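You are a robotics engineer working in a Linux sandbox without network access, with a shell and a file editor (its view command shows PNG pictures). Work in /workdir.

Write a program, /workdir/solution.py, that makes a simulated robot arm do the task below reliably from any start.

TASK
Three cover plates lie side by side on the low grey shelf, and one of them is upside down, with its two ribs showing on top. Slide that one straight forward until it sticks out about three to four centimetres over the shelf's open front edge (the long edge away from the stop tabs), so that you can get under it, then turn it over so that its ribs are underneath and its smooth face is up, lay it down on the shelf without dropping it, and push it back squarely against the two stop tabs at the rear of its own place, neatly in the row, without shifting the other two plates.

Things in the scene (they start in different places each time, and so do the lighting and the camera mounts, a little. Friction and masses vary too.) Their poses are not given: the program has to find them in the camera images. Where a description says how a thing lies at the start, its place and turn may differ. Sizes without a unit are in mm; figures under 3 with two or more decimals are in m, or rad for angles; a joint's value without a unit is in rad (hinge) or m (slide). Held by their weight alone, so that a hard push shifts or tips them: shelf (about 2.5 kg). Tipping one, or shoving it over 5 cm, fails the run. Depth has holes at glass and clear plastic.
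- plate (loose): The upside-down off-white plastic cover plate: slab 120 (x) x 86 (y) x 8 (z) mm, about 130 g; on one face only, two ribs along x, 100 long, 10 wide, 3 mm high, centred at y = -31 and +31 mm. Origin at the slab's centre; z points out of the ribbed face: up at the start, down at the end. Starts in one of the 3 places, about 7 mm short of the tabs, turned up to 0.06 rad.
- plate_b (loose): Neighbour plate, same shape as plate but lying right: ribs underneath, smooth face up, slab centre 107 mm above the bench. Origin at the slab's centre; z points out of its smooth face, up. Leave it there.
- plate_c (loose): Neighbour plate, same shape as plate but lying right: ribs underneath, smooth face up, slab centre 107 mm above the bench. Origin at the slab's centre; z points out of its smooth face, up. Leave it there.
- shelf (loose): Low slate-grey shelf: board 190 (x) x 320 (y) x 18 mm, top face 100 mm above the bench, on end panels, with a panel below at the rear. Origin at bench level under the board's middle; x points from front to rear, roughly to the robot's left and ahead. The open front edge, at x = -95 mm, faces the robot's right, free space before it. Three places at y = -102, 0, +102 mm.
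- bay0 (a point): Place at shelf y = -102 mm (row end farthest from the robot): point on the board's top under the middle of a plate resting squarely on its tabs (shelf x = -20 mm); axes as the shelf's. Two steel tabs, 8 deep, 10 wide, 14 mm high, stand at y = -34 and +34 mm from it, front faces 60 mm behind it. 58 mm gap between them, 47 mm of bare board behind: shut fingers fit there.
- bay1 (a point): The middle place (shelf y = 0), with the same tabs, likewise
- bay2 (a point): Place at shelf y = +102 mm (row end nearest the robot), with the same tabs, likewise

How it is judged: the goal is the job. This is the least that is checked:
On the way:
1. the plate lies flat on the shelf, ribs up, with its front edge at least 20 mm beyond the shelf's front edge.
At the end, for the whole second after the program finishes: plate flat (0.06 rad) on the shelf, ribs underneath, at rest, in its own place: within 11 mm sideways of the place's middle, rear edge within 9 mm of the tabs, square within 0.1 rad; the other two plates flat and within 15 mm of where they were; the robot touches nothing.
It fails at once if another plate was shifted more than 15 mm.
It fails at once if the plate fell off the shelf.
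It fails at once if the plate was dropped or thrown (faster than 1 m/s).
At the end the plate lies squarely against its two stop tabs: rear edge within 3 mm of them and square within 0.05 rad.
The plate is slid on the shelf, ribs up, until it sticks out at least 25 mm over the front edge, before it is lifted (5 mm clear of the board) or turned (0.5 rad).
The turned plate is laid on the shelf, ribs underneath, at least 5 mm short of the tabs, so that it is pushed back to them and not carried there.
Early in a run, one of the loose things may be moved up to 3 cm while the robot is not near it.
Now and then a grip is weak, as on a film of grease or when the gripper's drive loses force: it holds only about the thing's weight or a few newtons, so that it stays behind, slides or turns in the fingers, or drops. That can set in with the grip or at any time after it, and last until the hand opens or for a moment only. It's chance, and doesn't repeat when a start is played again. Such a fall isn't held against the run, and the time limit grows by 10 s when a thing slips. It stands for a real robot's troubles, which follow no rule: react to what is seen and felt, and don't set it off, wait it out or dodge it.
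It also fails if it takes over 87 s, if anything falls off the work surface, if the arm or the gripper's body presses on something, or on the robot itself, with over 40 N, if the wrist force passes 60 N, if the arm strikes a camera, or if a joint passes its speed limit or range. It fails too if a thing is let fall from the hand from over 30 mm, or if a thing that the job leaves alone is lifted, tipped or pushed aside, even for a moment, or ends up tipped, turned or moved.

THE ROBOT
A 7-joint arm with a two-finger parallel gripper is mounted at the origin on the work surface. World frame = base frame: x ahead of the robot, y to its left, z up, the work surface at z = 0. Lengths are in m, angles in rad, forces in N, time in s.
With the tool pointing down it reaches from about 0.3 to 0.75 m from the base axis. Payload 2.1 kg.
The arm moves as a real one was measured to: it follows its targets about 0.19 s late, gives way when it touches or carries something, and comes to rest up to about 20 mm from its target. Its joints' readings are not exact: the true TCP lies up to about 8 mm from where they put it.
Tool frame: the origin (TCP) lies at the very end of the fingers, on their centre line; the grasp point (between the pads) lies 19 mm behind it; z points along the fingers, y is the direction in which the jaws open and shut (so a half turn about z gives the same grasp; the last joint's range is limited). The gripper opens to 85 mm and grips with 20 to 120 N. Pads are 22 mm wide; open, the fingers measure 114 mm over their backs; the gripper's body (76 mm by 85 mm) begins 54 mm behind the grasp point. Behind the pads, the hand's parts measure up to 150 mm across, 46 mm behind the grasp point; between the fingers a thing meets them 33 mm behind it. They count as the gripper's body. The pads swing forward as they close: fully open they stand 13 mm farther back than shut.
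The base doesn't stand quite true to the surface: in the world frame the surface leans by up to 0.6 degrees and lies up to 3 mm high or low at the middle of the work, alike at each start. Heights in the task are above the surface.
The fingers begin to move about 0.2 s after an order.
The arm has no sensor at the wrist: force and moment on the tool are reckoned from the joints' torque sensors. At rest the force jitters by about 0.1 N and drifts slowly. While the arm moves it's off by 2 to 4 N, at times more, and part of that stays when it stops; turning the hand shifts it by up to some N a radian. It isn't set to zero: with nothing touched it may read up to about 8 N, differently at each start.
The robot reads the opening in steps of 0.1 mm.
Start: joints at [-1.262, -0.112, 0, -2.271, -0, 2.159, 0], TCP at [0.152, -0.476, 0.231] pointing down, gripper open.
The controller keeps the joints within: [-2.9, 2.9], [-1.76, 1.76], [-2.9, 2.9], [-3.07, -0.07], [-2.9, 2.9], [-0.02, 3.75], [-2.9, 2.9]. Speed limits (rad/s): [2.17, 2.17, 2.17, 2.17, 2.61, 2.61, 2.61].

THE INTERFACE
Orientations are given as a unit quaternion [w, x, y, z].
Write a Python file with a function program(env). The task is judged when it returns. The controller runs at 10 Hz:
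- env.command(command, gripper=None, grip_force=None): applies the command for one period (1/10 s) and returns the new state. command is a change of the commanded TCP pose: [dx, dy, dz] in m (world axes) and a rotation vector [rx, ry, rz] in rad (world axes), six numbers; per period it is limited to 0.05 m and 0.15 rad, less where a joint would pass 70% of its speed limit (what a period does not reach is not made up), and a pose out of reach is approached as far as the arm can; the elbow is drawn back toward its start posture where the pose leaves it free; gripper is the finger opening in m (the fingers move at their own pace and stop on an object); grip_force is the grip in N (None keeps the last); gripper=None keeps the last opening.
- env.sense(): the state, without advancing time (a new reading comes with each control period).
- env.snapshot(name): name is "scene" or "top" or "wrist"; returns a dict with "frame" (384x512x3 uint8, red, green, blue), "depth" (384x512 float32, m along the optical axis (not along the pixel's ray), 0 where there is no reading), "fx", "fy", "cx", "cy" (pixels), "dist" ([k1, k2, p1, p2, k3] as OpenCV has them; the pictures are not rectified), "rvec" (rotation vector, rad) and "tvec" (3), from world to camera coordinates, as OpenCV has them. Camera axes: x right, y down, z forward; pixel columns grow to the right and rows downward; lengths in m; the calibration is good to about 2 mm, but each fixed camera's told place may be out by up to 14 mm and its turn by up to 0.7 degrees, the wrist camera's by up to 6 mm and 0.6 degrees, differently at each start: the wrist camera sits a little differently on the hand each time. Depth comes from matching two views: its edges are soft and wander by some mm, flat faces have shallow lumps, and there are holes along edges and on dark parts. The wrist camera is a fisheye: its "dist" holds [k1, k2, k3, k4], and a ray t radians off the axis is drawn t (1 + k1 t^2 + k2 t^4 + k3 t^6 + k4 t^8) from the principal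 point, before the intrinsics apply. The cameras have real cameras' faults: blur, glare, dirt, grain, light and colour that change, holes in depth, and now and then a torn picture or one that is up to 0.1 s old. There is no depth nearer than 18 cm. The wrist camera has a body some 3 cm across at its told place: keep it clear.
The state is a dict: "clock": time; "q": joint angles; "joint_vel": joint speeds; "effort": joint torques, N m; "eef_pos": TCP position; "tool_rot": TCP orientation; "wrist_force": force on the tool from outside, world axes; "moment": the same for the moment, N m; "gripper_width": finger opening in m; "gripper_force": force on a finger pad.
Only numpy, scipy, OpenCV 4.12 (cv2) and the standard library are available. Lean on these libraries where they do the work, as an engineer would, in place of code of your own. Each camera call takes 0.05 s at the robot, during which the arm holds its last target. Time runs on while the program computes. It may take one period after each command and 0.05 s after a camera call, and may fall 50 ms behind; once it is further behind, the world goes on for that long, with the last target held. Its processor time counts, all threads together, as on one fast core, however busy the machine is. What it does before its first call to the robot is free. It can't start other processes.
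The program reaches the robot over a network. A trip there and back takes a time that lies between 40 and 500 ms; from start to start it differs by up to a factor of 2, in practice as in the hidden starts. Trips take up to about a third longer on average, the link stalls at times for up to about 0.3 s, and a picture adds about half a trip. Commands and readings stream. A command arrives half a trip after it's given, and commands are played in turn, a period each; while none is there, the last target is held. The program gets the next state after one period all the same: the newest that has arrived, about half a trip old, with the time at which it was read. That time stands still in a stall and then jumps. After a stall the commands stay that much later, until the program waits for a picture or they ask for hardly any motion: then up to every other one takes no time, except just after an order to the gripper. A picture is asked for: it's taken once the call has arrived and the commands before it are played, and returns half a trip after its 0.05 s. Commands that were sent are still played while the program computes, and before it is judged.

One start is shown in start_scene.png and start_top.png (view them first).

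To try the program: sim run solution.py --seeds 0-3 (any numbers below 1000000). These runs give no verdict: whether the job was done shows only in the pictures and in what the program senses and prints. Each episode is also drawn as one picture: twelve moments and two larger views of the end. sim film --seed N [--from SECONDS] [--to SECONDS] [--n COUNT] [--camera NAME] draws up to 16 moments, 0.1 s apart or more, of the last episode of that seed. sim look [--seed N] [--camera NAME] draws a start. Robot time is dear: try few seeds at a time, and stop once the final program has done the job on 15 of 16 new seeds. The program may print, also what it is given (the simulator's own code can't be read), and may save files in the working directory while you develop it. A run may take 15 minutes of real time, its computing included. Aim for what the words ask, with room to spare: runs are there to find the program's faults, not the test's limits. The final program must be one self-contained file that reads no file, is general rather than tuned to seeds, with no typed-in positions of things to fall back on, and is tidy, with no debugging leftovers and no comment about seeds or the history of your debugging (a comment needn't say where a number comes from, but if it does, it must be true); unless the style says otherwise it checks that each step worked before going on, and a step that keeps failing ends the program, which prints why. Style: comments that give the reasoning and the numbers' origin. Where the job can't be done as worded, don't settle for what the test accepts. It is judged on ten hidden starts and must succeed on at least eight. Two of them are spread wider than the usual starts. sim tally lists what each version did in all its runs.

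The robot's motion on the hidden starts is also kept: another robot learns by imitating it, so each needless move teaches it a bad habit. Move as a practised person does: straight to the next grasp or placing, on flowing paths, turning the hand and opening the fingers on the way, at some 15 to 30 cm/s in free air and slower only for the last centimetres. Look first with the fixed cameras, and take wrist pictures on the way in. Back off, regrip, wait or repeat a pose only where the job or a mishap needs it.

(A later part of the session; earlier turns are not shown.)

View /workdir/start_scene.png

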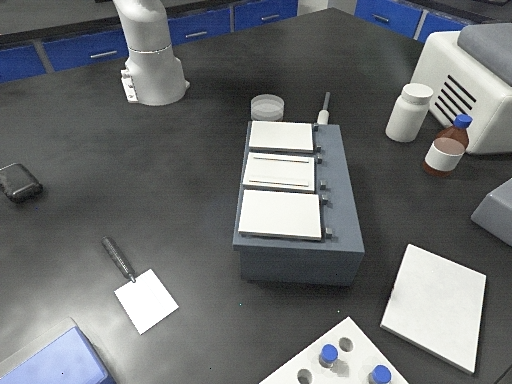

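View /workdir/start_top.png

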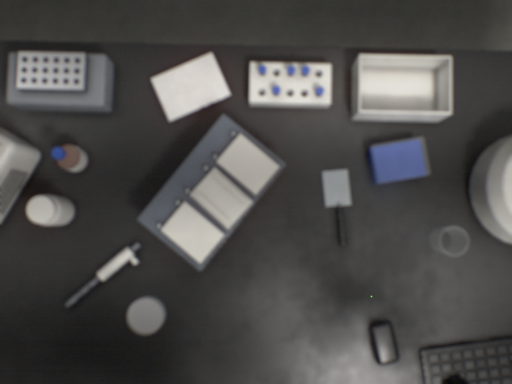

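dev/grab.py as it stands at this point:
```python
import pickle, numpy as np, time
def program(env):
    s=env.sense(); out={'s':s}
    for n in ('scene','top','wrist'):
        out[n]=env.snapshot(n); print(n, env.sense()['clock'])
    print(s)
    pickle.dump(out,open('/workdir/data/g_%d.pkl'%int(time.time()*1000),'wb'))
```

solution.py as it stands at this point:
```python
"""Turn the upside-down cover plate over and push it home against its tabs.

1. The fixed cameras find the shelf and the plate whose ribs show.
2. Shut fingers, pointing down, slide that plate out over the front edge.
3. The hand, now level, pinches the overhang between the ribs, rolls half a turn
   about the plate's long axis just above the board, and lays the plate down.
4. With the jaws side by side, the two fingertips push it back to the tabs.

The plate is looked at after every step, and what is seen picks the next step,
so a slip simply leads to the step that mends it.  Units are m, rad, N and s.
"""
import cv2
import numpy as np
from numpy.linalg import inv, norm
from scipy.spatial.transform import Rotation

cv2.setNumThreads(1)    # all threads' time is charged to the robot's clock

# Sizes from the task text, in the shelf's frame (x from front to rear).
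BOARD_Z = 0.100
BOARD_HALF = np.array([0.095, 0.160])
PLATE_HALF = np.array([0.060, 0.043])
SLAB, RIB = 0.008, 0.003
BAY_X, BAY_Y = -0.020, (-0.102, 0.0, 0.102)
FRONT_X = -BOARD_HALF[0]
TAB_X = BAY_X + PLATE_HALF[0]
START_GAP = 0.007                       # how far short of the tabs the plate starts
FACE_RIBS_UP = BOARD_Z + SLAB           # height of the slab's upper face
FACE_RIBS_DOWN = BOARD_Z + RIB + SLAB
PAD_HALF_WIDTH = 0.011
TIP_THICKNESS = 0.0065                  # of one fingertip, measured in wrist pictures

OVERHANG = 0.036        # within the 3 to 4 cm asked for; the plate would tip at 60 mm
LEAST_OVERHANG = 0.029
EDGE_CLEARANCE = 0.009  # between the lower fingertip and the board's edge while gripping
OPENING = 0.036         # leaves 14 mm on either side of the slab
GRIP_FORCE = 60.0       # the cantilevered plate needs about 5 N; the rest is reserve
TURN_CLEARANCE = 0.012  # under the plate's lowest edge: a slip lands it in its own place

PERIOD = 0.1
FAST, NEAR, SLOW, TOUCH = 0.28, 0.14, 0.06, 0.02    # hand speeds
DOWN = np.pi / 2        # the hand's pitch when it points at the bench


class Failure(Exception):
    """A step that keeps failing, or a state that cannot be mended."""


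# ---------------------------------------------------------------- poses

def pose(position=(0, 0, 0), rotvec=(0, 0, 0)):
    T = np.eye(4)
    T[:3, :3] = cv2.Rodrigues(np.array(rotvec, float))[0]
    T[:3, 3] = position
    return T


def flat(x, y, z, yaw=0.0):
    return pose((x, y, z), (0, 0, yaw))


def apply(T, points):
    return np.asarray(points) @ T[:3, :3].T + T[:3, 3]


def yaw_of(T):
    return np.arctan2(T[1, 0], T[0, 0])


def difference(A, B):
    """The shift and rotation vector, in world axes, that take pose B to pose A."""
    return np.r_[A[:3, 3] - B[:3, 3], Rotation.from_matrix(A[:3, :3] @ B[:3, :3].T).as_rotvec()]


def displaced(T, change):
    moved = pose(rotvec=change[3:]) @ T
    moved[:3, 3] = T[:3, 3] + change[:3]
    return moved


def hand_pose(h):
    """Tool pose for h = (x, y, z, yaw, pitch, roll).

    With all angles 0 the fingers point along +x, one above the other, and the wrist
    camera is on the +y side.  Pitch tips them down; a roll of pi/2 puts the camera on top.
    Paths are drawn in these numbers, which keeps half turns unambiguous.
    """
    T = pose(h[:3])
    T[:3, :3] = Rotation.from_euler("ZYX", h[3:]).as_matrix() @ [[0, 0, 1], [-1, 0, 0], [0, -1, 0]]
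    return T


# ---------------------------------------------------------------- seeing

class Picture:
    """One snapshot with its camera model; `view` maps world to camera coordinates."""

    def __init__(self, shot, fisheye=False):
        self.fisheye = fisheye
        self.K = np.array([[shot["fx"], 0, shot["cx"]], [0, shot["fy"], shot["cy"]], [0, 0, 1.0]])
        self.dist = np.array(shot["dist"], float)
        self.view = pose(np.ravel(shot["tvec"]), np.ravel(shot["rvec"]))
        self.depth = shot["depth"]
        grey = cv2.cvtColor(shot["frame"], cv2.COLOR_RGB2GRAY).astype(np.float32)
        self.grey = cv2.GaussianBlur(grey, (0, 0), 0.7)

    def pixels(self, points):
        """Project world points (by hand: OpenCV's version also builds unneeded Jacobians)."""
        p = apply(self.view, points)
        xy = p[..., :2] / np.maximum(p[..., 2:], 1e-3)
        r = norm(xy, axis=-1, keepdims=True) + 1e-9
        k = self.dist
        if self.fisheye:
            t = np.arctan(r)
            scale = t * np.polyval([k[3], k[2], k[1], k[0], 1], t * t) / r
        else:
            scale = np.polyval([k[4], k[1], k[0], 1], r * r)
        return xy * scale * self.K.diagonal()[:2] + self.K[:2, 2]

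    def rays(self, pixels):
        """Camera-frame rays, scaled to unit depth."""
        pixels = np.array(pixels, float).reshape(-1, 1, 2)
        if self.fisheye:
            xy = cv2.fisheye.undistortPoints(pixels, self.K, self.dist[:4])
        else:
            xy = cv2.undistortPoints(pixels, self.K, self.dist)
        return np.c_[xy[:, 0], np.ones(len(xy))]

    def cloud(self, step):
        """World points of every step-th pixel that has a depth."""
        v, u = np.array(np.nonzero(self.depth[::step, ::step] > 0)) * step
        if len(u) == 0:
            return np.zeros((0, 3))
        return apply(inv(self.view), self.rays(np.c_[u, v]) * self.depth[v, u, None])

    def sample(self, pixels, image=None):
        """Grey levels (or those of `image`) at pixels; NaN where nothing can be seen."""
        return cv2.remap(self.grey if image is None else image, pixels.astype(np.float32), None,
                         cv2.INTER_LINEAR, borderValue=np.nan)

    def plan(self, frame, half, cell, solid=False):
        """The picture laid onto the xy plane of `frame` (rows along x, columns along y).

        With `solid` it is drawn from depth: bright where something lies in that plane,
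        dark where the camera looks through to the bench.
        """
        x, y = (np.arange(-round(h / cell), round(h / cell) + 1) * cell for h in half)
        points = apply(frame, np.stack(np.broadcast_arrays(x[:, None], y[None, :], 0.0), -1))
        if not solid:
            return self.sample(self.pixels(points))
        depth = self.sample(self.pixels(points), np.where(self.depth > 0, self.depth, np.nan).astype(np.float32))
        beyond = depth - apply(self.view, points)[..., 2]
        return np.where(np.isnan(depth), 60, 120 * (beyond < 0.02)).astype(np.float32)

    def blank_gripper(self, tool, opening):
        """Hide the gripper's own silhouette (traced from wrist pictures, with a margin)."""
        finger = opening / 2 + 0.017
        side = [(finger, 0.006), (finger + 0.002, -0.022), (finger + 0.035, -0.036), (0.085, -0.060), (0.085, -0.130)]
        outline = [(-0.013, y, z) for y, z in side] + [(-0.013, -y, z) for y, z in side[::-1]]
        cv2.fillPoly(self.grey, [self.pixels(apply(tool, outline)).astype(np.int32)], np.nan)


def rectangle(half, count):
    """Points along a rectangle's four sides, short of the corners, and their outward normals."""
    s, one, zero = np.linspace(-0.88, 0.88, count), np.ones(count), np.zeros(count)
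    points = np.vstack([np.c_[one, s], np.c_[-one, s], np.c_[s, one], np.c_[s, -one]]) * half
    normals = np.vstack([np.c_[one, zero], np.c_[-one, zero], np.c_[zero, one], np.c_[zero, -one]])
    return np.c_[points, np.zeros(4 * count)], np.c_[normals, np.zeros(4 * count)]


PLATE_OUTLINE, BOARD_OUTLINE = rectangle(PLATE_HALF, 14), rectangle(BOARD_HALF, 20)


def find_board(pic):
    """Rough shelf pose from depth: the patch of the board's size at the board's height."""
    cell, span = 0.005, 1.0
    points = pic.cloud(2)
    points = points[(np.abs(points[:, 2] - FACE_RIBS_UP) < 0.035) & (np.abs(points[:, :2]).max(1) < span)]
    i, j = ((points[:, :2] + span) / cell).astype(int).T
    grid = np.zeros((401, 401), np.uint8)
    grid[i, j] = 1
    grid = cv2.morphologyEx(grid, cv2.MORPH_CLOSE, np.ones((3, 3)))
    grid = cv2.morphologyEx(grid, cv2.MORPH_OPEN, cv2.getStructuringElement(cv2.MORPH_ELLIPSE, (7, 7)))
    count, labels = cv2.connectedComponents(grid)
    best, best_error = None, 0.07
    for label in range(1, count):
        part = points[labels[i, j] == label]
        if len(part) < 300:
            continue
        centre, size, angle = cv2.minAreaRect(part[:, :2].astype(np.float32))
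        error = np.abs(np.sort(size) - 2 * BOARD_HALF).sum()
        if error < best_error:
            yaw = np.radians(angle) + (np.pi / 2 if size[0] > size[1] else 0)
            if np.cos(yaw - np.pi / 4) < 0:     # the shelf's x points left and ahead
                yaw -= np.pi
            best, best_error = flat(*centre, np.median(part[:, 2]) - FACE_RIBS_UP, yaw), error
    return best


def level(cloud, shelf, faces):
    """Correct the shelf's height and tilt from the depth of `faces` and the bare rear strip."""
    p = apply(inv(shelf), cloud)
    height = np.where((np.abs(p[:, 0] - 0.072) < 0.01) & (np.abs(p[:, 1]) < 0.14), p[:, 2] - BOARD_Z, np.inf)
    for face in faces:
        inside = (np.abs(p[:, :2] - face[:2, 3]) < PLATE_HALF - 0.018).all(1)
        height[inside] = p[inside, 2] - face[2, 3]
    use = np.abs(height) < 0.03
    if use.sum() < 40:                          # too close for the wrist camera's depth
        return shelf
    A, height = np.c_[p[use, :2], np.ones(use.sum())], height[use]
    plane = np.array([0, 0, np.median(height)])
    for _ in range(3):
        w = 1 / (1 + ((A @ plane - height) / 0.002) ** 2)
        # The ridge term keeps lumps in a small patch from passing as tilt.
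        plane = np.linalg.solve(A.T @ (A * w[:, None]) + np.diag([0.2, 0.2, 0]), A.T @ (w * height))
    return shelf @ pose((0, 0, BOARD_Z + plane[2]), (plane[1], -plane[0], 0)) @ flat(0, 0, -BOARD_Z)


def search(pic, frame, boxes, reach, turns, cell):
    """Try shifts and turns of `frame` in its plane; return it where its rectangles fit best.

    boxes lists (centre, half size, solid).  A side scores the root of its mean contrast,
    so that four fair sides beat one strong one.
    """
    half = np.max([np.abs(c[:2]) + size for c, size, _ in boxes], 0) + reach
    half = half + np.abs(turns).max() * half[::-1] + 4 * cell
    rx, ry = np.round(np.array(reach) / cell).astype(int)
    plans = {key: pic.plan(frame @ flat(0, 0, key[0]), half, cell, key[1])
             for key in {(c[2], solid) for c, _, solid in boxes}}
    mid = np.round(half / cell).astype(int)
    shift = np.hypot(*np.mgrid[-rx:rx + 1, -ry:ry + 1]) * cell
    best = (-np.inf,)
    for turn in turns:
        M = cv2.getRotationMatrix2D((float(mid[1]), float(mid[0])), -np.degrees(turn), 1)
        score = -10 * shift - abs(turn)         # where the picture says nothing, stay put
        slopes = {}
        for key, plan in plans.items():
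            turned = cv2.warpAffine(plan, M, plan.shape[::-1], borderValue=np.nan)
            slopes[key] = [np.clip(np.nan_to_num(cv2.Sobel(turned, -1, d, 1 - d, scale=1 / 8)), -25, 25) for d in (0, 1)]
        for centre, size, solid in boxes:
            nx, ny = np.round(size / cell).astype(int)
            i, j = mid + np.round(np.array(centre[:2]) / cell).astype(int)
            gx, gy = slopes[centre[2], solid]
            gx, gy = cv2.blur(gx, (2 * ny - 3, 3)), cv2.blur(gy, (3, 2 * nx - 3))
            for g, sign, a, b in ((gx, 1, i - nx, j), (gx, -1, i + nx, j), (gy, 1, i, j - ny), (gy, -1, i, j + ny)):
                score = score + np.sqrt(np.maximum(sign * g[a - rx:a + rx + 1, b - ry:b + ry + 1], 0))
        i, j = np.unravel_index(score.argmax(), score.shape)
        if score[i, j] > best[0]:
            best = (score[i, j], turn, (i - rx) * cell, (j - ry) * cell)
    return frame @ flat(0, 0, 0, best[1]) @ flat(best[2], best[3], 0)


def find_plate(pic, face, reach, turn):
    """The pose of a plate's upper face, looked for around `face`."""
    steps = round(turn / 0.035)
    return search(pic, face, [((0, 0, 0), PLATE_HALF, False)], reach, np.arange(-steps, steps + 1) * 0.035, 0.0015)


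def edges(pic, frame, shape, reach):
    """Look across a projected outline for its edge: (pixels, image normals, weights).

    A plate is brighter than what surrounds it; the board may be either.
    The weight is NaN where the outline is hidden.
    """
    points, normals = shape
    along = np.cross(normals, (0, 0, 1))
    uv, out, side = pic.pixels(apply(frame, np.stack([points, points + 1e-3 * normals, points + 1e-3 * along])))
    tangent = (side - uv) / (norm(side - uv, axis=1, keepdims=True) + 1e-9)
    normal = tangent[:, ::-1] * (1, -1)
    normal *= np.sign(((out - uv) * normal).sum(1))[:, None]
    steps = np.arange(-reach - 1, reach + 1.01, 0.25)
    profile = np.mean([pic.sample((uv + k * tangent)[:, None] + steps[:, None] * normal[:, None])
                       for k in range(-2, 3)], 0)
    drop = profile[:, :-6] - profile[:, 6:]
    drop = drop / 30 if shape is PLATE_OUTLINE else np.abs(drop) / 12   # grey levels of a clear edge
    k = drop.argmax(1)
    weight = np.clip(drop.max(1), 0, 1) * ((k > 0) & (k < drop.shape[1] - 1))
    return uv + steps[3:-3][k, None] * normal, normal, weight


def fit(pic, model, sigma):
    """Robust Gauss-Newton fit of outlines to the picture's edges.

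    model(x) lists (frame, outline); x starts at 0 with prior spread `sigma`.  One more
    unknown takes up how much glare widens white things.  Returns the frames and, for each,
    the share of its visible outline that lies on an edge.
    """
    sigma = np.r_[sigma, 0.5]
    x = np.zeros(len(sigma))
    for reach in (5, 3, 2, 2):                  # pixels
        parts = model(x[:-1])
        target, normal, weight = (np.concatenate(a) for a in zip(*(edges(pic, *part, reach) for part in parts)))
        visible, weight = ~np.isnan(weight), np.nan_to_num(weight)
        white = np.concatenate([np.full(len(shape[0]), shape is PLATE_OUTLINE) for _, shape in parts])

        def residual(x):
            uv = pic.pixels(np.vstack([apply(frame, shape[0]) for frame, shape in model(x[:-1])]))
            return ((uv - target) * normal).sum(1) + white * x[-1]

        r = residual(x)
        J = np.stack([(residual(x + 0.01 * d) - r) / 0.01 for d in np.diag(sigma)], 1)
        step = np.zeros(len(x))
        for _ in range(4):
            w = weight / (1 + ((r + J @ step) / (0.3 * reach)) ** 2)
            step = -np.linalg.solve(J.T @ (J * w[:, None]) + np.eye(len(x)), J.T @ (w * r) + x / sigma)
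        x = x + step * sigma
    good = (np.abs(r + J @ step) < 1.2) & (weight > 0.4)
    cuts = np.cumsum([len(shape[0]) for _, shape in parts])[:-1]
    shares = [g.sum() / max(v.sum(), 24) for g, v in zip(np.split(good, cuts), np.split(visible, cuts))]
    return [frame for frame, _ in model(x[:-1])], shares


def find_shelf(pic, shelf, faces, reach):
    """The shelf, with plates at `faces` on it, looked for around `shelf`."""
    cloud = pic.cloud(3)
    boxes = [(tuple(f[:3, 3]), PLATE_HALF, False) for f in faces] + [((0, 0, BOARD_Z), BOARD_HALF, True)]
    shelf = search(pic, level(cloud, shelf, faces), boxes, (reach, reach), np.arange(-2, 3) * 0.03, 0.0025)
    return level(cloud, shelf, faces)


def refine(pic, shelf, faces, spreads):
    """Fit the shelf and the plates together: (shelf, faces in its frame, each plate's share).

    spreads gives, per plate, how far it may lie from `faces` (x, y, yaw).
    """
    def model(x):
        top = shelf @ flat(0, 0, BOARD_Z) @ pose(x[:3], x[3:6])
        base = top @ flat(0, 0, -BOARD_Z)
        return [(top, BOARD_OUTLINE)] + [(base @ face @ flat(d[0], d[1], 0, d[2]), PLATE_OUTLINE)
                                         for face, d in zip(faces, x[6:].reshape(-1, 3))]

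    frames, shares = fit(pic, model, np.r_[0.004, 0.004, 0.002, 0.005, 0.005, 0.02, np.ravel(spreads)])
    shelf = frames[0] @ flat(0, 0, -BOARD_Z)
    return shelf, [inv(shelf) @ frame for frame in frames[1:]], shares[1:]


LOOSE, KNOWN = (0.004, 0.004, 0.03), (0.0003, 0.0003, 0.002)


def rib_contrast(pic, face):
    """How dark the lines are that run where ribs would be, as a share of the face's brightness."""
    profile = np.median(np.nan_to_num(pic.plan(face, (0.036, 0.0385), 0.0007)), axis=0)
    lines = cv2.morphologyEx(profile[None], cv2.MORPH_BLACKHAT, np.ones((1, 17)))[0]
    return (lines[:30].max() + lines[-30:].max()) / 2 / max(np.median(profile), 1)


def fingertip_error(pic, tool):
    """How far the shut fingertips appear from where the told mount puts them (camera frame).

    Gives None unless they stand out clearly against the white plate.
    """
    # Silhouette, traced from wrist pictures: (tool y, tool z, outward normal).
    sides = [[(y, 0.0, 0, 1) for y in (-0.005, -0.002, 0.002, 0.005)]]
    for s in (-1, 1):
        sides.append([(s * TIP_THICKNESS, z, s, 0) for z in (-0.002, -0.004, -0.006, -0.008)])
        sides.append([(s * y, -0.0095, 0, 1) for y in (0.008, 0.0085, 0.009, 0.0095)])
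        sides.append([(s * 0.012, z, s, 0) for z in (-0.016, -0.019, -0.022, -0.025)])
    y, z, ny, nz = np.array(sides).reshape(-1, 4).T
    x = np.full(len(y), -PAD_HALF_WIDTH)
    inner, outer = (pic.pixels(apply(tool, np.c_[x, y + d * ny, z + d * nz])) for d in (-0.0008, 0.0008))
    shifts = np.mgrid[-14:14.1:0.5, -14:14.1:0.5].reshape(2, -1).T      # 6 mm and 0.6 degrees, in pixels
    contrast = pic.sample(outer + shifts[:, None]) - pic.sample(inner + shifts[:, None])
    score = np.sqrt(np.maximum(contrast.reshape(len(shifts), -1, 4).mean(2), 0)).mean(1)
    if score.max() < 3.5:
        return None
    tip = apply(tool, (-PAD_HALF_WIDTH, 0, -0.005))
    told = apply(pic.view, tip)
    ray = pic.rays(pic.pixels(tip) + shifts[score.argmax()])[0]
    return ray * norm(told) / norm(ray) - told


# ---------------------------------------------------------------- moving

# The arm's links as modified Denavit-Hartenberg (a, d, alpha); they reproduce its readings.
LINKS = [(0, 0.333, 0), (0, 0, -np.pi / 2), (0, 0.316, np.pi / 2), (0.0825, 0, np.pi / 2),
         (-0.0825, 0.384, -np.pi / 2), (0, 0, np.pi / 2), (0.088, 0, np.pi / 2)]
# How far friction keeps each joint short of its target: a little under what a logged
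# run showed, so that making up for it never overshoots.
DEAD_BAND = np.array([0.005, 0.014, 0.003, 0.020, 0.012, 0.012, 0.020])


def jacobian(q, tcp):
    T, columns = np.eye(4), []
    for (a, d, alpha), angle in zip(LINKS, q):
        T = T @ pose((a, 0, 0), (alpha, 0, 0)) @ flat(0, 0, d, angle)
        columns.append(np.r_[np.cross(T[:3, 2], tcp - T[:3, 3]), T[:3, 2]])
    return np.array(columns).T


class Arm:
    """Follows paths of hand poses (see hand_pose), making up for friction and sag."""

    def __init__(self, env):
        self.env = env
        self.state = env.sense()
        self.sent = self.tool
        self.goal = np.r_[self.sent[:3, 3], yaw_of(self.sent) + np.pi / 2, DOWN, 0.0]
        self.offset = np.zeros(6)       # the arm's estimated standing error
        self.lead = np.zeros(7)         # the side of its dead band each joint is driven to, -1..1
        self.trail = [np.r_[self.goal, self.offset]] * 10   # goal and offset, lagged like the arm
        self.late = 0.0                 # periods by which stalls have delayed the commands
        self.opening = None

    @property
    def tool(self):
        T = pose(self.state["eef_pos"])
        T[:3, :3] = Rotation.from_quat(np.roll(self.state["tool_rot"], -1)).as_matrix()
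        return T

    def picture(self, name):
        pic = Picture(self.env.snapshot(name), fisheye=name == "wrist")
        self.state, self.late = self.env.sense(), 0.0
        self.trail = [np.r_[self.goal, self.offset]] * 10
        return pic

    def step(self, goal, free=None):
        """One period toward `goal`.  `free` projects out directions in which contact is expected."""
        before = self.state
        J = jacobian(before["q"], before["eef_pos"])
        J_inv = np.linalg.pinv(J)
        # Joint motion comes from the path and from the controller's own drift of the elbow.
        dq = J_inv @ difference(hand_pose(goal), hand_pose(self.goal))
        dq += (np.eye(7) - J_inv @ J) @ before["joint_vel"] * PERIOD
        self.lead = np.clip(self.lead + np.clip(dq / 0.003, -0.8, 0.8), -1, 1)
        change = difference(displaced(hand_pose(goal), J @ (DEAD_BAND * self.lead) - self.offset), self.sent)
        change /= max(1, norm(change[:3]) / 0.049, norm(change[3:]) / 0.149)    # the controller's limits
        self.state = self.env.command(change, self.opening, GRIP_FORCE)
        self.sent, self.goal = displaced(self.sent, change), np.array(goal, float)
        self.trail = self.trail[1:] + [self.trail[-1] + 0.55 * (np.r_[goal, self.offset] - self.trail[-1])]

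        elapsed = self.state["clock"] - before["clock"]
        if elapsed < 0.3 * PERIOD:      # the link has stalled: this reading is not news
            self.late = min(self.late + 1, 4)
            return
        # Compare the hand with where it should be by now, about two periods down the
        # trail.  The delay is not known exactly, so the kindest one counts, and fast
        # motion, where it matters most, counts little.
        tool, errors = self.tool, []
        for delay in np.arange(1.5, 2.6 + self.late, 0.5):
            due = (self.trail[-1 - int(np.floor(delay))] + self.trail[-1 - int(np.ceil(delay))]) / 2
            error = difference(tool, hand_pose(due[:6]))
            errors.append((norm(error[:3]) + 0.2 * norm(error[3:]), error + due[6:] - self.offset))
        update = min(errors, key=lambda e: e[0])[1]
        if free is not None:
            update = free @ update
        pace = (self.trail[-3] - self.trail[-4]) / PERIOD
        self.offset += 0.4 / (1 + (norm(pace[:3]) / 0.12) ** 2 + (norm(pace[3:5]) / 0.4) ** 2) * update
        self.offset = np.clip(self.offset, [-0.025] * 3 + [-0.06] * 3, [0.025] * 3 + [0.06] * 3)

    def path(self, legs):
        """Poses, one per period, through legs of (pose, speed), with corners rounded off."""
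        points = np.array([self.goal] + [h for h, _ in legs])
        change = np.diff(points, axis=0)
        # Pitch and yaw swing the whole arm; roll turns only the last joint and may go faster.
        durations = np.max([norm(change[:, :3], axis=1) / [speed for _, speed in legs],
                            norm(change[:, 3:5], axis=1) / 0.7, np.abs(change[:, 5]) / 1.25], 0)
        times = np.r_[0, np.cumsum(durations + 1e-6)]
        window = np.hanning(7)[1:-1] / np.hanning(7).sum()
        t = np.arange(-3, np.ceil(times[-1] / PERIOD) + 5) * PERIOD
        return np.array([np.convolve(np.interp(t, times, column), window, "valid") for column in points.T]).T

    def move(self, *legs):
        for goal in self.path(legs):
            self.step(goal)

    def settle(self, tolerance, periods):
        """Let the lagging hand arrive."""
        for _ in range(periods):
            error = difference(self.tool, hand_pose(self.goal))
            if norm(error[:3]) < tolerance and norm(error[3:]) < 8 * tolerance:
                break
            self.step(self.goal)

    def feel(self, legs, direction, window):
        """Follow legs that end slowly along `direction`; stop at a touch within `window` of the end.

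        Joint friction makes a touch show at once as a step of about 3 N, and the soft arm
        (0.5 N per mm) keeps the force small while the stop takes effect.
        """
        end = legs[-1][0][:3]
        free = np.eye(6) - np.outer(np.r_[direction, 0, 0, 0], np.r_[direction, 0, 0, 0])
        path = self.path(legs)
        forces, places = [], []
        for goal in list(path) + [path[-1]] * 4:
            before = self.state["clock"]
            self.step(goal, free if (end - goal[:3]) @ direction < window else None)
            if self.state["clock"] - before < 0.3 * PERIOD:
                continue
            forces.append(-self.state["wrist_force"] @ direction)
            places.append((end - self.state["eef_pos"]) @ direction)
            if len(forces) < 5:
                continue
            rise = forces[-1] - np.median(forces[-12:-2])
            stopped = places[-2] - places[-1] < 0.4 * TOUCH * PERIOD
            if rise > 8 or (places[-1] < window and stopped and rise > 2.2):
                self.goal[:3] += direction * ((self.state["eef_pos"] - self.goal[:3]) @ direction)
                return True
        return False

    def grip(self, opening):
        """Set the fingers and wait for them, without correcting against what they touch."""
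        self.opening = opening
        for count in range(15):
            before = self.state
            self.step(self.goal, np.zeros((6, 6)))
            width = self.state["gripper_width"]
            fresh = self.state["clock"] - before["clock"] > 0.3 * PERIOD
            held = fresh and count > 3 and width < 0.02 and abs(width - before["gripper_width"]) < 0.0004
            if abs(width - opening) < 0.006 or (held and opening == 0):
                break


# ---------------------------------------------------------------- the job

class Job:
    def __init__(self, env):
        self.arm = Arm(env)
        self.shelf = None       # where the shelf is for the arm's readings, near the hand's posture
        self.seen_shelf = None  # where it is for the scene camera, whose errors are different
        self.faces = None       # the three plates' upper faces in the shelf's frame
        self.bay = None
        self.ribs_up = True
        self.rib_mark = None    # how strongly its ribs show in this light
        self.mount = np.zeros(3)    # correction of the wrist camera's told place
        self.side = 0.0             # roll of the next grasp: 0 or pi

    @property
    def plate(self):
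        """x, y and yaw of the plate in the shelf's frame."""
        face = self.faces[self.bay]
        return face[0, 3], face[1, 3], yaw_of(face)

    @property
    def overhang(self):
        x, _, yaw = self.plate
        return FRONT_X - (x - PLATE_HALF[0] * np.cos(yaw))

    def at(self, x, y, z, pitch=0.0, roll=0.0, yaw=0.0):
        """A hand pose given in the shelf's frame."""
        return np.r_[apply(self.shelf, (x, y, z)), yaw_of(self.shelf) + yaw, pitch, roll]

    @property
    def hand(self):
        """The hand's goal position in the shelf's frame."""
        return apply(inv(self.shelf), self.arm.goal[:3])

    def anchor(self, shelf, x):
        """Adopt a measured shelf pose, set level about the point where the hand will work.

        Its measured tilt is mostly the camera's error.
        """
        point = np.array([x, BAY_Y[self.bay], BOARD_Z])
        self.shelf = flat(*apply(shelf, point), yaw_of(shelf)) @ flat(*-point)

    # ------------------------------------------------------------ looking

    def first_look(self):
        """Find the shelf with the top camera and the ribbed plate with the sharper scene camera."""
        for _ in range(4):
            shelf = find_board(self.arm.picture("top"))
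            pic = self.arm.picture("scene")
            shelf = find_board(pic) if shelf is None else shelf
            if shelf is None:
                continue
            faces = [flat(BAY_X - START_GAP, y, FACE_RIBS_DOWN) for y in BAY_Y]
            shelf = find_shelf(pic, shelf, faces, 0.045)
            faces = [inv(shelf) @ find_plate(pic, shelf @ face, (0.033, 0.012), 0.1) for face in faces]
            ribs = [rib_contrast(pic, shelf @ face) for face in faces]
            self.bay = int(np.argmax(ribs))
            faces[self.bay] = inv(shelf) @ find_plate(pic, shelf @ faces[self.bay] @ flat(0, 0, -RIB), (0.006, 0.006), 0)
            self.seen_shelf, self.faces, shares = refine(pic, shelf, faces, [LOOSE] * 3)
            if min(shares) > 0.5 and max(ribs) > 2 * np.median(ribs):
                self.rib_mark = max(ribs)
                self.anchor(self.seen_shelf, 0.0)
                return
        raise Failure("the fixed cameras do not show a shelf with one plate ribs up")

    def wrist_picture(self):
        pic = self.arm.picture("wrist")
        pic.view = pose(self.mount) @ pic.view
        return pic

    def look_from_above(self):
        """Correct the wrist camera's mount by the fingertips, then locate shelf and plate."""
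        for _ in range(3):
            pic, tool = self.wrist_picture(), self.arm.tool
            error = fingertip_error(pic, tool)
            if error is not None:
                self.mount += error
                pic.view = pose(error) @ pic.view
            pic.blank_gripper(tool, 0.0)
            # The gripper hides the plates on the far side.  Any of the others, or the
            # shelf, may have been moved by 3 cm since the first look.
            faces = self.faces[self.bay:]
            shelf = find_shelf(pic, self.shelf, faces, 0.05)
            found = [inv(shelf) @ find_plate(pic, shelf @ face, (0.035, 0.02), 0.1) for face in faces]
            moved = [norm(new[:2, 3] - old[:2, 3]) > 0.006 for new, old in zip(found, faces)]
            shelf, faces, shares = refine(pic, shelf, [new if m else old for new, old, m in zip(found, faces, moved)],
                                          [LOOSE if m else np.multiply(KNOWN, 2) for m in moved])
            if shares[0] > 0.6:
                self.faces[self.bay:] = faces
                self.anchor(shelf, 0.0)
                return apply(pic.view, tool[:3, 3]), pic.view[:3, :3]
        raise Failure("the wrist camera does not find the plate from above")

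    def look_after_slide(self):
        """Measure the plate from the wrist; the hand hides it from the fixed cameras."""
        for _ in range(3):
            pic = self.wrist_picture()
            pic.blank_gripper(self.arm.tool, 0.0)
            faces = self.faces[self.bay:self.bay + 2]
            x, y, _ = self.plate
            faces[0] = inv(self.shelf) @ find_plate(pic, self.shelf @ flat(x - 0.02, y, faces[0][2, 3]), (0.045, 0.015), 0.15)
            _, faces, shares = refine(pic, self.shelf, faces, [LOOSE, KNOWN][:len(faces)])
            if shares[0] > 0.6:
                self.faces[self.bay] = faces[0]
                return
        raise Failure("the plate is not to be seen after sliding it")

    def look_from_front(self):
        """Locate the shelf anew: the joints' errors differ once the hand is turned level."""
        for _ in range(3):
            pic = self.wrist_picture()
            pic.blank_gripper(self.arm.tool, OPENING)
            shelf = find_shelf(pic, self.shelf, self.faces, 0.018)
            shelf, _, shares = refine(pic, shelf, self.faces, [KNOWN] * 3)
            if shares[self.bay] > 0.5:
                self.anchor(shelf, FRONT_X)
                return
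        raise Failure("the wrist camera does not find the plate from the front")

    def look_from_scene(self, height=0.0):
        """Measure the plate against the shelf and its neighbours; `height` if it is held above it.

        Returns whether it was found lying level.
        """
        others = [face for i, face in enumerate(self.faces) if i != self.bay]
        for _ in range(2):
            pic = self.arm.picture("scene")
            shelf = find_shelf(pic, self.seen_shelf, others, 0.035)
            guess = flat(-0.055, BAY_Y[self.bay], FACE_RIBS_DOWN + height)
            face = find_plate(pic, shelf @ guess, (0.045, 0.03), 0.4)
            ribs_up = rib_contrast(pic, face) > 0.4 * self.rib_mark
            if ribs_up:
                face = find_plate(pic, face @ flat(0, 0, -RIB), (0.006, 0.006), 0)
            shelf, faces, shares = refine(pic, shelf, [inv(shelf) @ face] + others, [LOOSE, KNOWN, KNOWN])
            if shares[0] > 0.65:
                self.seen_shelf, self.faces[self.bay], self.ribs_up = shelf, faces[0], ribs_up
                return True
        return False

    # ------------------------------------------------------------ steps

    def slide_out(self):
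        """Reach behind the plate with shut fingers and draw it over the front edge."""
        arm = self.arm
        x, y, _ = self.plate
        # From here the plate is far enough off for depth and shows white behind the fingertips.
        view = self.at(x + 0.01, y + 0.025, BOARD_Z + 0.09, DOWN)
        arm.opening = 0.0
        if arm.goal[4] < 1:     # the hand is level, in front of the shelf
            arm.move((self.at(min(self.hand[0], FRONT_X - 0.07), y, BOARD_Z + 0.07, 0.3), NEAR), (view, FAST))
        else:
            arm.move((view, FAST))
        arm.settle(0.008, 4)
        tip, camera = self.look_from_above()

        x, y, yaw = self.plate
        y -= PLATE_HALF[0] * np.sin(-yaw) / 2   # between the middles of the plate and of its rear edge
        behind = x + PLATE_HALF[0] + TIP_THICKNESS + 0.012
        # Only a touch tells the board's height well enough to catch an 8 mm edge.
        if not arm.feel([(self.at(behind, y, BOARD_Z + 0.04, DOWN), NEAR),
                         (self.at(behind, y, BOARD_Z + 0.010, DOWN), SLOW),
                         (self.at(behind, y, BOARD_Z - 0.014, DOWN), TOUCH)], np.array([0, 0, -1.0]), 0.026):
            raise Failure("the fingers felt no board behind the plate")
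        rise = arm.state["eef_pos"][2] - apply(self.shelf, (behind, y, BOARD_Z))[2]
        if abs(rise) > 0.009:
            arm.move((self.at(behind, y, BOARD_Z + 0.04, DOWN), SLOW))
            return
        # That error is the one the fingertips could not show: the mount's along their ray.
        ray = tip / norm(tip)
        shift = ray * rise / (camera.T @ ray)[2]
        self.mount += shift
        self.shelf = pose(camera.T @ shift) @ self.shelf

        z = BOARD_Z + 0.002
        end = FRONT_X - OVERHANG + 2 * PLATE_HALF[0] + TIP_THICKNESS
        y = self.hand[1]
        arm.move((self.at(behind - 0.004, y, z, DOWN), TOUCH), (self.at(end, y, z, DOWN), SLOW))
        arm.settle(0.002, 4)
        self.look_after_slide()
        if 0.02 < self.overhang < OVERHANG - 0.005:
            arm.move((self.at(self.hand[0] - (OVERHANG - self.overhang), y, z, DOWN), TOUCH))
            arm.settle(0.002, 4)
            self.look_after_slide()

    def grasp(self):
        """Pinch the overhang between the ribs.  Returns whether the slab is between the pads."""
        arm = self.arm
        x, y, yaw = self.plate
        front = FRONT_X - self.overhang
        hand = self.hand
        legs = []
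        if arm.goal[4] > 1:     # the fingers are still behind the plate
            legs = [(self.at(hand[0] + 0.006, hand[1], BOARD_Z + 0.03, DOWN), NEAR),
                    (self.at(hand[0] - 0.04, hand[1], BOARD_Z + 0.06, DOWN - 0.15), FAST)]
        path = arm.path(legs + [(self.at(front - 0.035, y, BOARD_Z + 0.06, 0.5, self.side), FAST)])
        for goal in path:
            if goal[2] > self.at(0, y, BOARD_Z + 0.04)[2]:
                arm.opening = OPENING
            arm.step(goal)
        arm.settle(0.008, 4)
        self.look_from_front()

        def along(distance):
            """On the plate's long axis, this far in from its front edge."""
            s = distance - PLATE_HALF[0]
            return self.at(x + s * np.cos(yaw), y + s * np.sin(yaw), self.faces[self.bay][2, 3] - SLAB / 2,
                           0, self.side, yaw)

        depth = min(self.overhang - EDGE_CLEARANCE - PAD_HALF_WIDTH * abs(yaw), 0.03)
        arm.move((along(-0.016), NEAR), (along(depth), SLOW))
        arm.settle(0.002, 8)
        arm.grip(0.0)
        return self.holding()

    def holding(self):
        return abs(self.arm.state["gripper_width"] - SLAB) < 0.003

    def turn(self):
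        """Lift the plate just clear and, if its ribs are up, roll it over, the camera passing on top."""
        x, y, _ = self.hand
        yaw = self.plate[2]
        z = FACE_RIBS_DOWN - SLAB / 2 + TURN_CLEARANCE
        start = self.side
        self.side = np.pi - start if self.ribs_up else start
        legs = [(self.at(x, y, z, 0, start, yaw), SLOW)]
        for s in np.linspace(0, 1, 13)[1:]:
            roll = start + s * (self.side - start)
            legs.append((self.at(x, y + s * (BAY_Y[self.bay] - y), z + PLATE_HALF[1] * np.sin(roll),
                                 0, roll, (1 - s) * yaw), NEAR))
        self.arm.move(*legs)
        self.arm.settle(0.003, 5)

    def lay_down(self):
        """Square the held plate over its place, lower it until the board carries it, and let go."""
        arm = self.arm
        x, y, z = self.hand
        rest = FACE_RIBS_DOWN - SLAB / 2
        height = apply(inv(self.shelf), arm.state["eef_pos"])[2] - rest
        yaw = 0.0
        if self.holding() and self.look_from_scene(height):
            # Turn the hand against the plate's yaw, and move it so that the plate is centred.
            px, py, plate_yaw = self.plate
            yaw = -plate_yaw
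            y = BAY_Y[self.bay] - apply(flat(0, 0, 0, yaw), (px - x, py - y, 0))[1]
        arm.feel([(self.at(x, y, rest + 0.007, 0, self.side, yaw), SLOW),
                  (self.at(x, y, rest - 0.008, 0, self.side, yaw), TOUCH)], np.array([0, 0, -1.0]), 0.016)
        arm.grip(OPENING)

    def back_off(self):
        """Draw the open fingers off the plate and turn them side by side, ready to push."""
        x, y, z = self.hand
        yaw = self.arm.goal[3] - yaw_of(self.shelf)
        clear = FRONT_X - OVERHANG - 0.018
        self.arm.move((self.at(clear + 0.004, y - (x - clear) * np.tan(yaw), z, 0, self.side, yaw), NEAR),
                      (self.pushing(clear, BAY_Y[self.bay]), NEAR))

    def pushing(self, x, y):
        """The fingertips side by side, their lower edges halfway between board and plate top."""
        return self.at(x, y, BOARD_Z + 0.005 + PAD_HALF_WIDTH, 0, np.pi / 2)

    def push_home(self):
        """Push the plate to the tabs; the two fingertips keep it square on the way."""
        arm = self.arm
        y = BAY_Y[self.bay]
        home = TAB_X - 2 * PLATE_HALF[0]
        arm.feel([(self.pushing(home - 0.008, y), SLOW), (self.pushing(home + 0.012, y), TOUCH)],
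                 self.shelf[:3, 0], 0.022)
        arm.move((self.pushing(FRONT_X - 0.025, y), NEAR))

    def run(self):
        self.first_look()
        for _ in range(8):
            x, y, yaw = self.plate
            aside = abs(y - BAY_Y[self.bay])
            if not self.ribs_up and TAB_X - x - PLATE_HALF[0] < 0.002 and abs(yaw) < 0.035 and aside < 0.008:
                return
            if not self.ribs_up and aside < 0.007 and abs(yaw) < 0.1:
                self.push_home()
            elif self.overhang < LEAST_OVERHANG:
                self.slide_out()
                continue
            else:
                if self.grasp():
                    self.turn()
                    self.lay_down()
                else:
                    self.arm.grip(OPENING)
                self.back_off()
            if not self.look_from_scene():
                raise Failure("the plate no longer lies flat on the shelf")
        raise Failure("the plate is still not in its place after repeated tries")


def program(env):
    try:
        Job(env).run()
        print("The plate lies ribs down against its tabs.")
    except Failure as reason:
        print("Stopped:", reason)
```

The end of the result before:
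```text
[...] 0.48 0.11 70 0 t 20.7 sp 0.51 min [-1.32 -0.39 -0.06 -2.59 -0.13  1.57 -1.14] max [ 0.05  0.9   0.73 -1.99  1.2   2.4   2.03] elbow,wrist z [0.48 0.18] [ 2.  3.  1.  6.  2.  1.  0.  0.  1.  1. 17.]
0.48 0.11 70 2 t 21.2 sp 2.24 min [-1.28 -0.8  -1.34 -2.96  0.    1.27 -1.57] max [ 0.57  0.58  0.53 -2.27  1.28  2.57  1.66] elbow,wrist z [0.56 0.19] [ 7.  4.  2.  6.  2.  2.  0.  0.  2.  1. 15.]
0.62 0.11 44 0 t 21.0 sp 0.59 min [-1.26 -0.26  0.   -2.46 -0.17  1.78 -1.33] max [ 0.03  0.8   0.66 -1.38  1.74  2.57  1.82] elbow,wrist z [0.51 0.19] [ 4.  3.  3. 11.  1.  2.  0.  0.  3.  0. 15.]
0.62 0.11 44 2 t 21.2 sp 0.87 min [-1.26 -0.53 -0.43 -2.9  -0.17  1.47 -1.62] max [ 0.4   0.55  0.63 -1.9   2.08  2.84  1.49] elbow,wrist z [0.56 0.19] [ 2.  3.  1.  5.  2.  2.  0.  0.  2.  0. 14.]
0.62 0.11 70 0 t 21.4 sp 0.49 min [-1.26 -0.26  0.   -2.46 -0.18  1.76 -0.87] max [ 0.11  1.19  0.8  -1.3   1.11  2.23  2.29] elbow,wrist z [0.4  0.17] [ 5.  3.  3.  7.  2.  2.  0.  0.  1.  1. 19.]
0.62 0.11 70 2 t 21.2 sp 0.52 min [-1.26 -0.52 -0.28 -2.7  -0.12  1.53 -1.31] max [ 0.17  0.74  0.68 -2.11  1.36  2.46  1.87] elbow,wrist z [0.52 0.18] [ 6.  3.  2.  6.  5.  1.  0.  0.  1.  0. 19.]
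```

```bash
cd /workdir; cat > dev/tail.py <<'E'

import pickle, time, os, copy
_program = program
class _Env:
    def __init__(s, env): s.env=env; s.log=[]; s.shots=[]; s.tag=''; s.job=None
    def sense(s): return s.env.sense()
    def command(s,c,g=None,f=None):
        st=s.env.command(c,g,f); a=s.job.arm; s.log.append((s.tag,a.goal.copy(),a.offset.copy(),st,c,g,s.job.shelf)); return st
    def snapshot(s,n):
        sh=s.env.snapshot(n); j=s.job
        s.shots.append((n,sh,s.env.sense(),s.tag,len(s.log),{k:copy.deepcopy(v) for k,v in vars(j).items() if k!='arm'})); return sh
def _f(T): return '(%.1f %.1f %.1f %.3f)'%(*(T[:3,3]*1000),yaw_of(T))
def program(env):
    e=_Env(env)
    init=Job.__init__
    def ini(s,env): e.job=s; init(s,env)
    Job.__init__=ini
    ref=refine; last={}
    def ref2(*a):
        r=ref(*a); last['sh']=np.round(r[2],2); return r
    globals()['refine']=ref2
    def wrap(cls,name):
        fn=getattr(cls,name)
        def w(s,*a,**k):
            old=e.tag; e.tag=name if cls is Job else old+'.'+name
            r=fn(s,*a,**k); e.tag=old; j=e.job; st=j.arm.state
            if 'look' in name:
                print('%.1f'%st['clock'],name,'bay',j.bay,'S',_f(j.shelf),'P',_f(j.faces[j.bay]),'up' if j.ribs_up else 'dn',last.get('sh'),np.round(j.mount*1000,1) if name in('look_from_above','look_after_slide') else '')
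            elif name in('feel','grip'):
                print('%.1f'%st['clock'],'  ',name,r,np.round(apply(inv(j.shelf),st['eef_pos'])*1000,1),'w %.1f f %.1f'%(st['gripper_width']*1000,st['gripper_force']))
            return r
        setattr(cls,name,w)
    for n,v in list(vars(Job).items()):
        if callable(v) and not n.startswith('_') and n not in('at','anchor','run','pushing','holding','wrist_picture'): wrap(Job,n)
    for n in('feel','grip','settle'): wrap(Arm,n)
    name='/workdir/data/r_%d_%d.pkl'%(time.time()%1e6,np.random.default_rng().integers(1000))
    try: _program(e)
    finally:
        print(name); pickle.dump((e.log,e.shots),open(name,'wb'))
E
cat > dev/run.sh <<'E'
cd /workdir; cat solution.py dev/tail.py > dev/logged.py; sim run dev/logged.py --seeds $1 $2 | tee -a dev/runs.txt
E
sed -i 's/; print(n, env.sense().*//; /print(s)/d' dev/grab.py; sim run dev/grab.py --seeds 6-29 | grep -c ran; sh dev/run.sh 1
```

```text
24
seed 1: ran (11.25 s)
  peaks (forces smoothed over 0.04 s; joint_speed as a share of its limit): {'wrist_N': 14.26, 'joint_speed': 0.45}
  printed:
    0.4 first_look bay 1 S (572.5 -105.6 -7.8 0.989) P (-27.4 -2.0 108.0 0.030) up [1. 1. 1.] 
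    3.2 look_from_above bay 1 S (574.2 -109.7 -1.3 0.999) P (-27.8 -1.7 108.0 0.031) up [1. 1.] [-1.9  3.8 -0.6]
    4.7    feel True [ 45.9  11.7 103.5] w -0.0 f 5.3
    6.9 look_after_slide bay 1 S (572.2 -108.5 2.2 0.999) P (-67.1 -12.9 108.0 0.094) up [0.92 0.64] [-2.   2.9 -4.7]
    Stopped: the wrist camera does not find the plate from the front
    /workdir/data/r_219159_277.pkl
seed 1 drawn, picture: /workdir/pics/film_32_1.png
1 run
```

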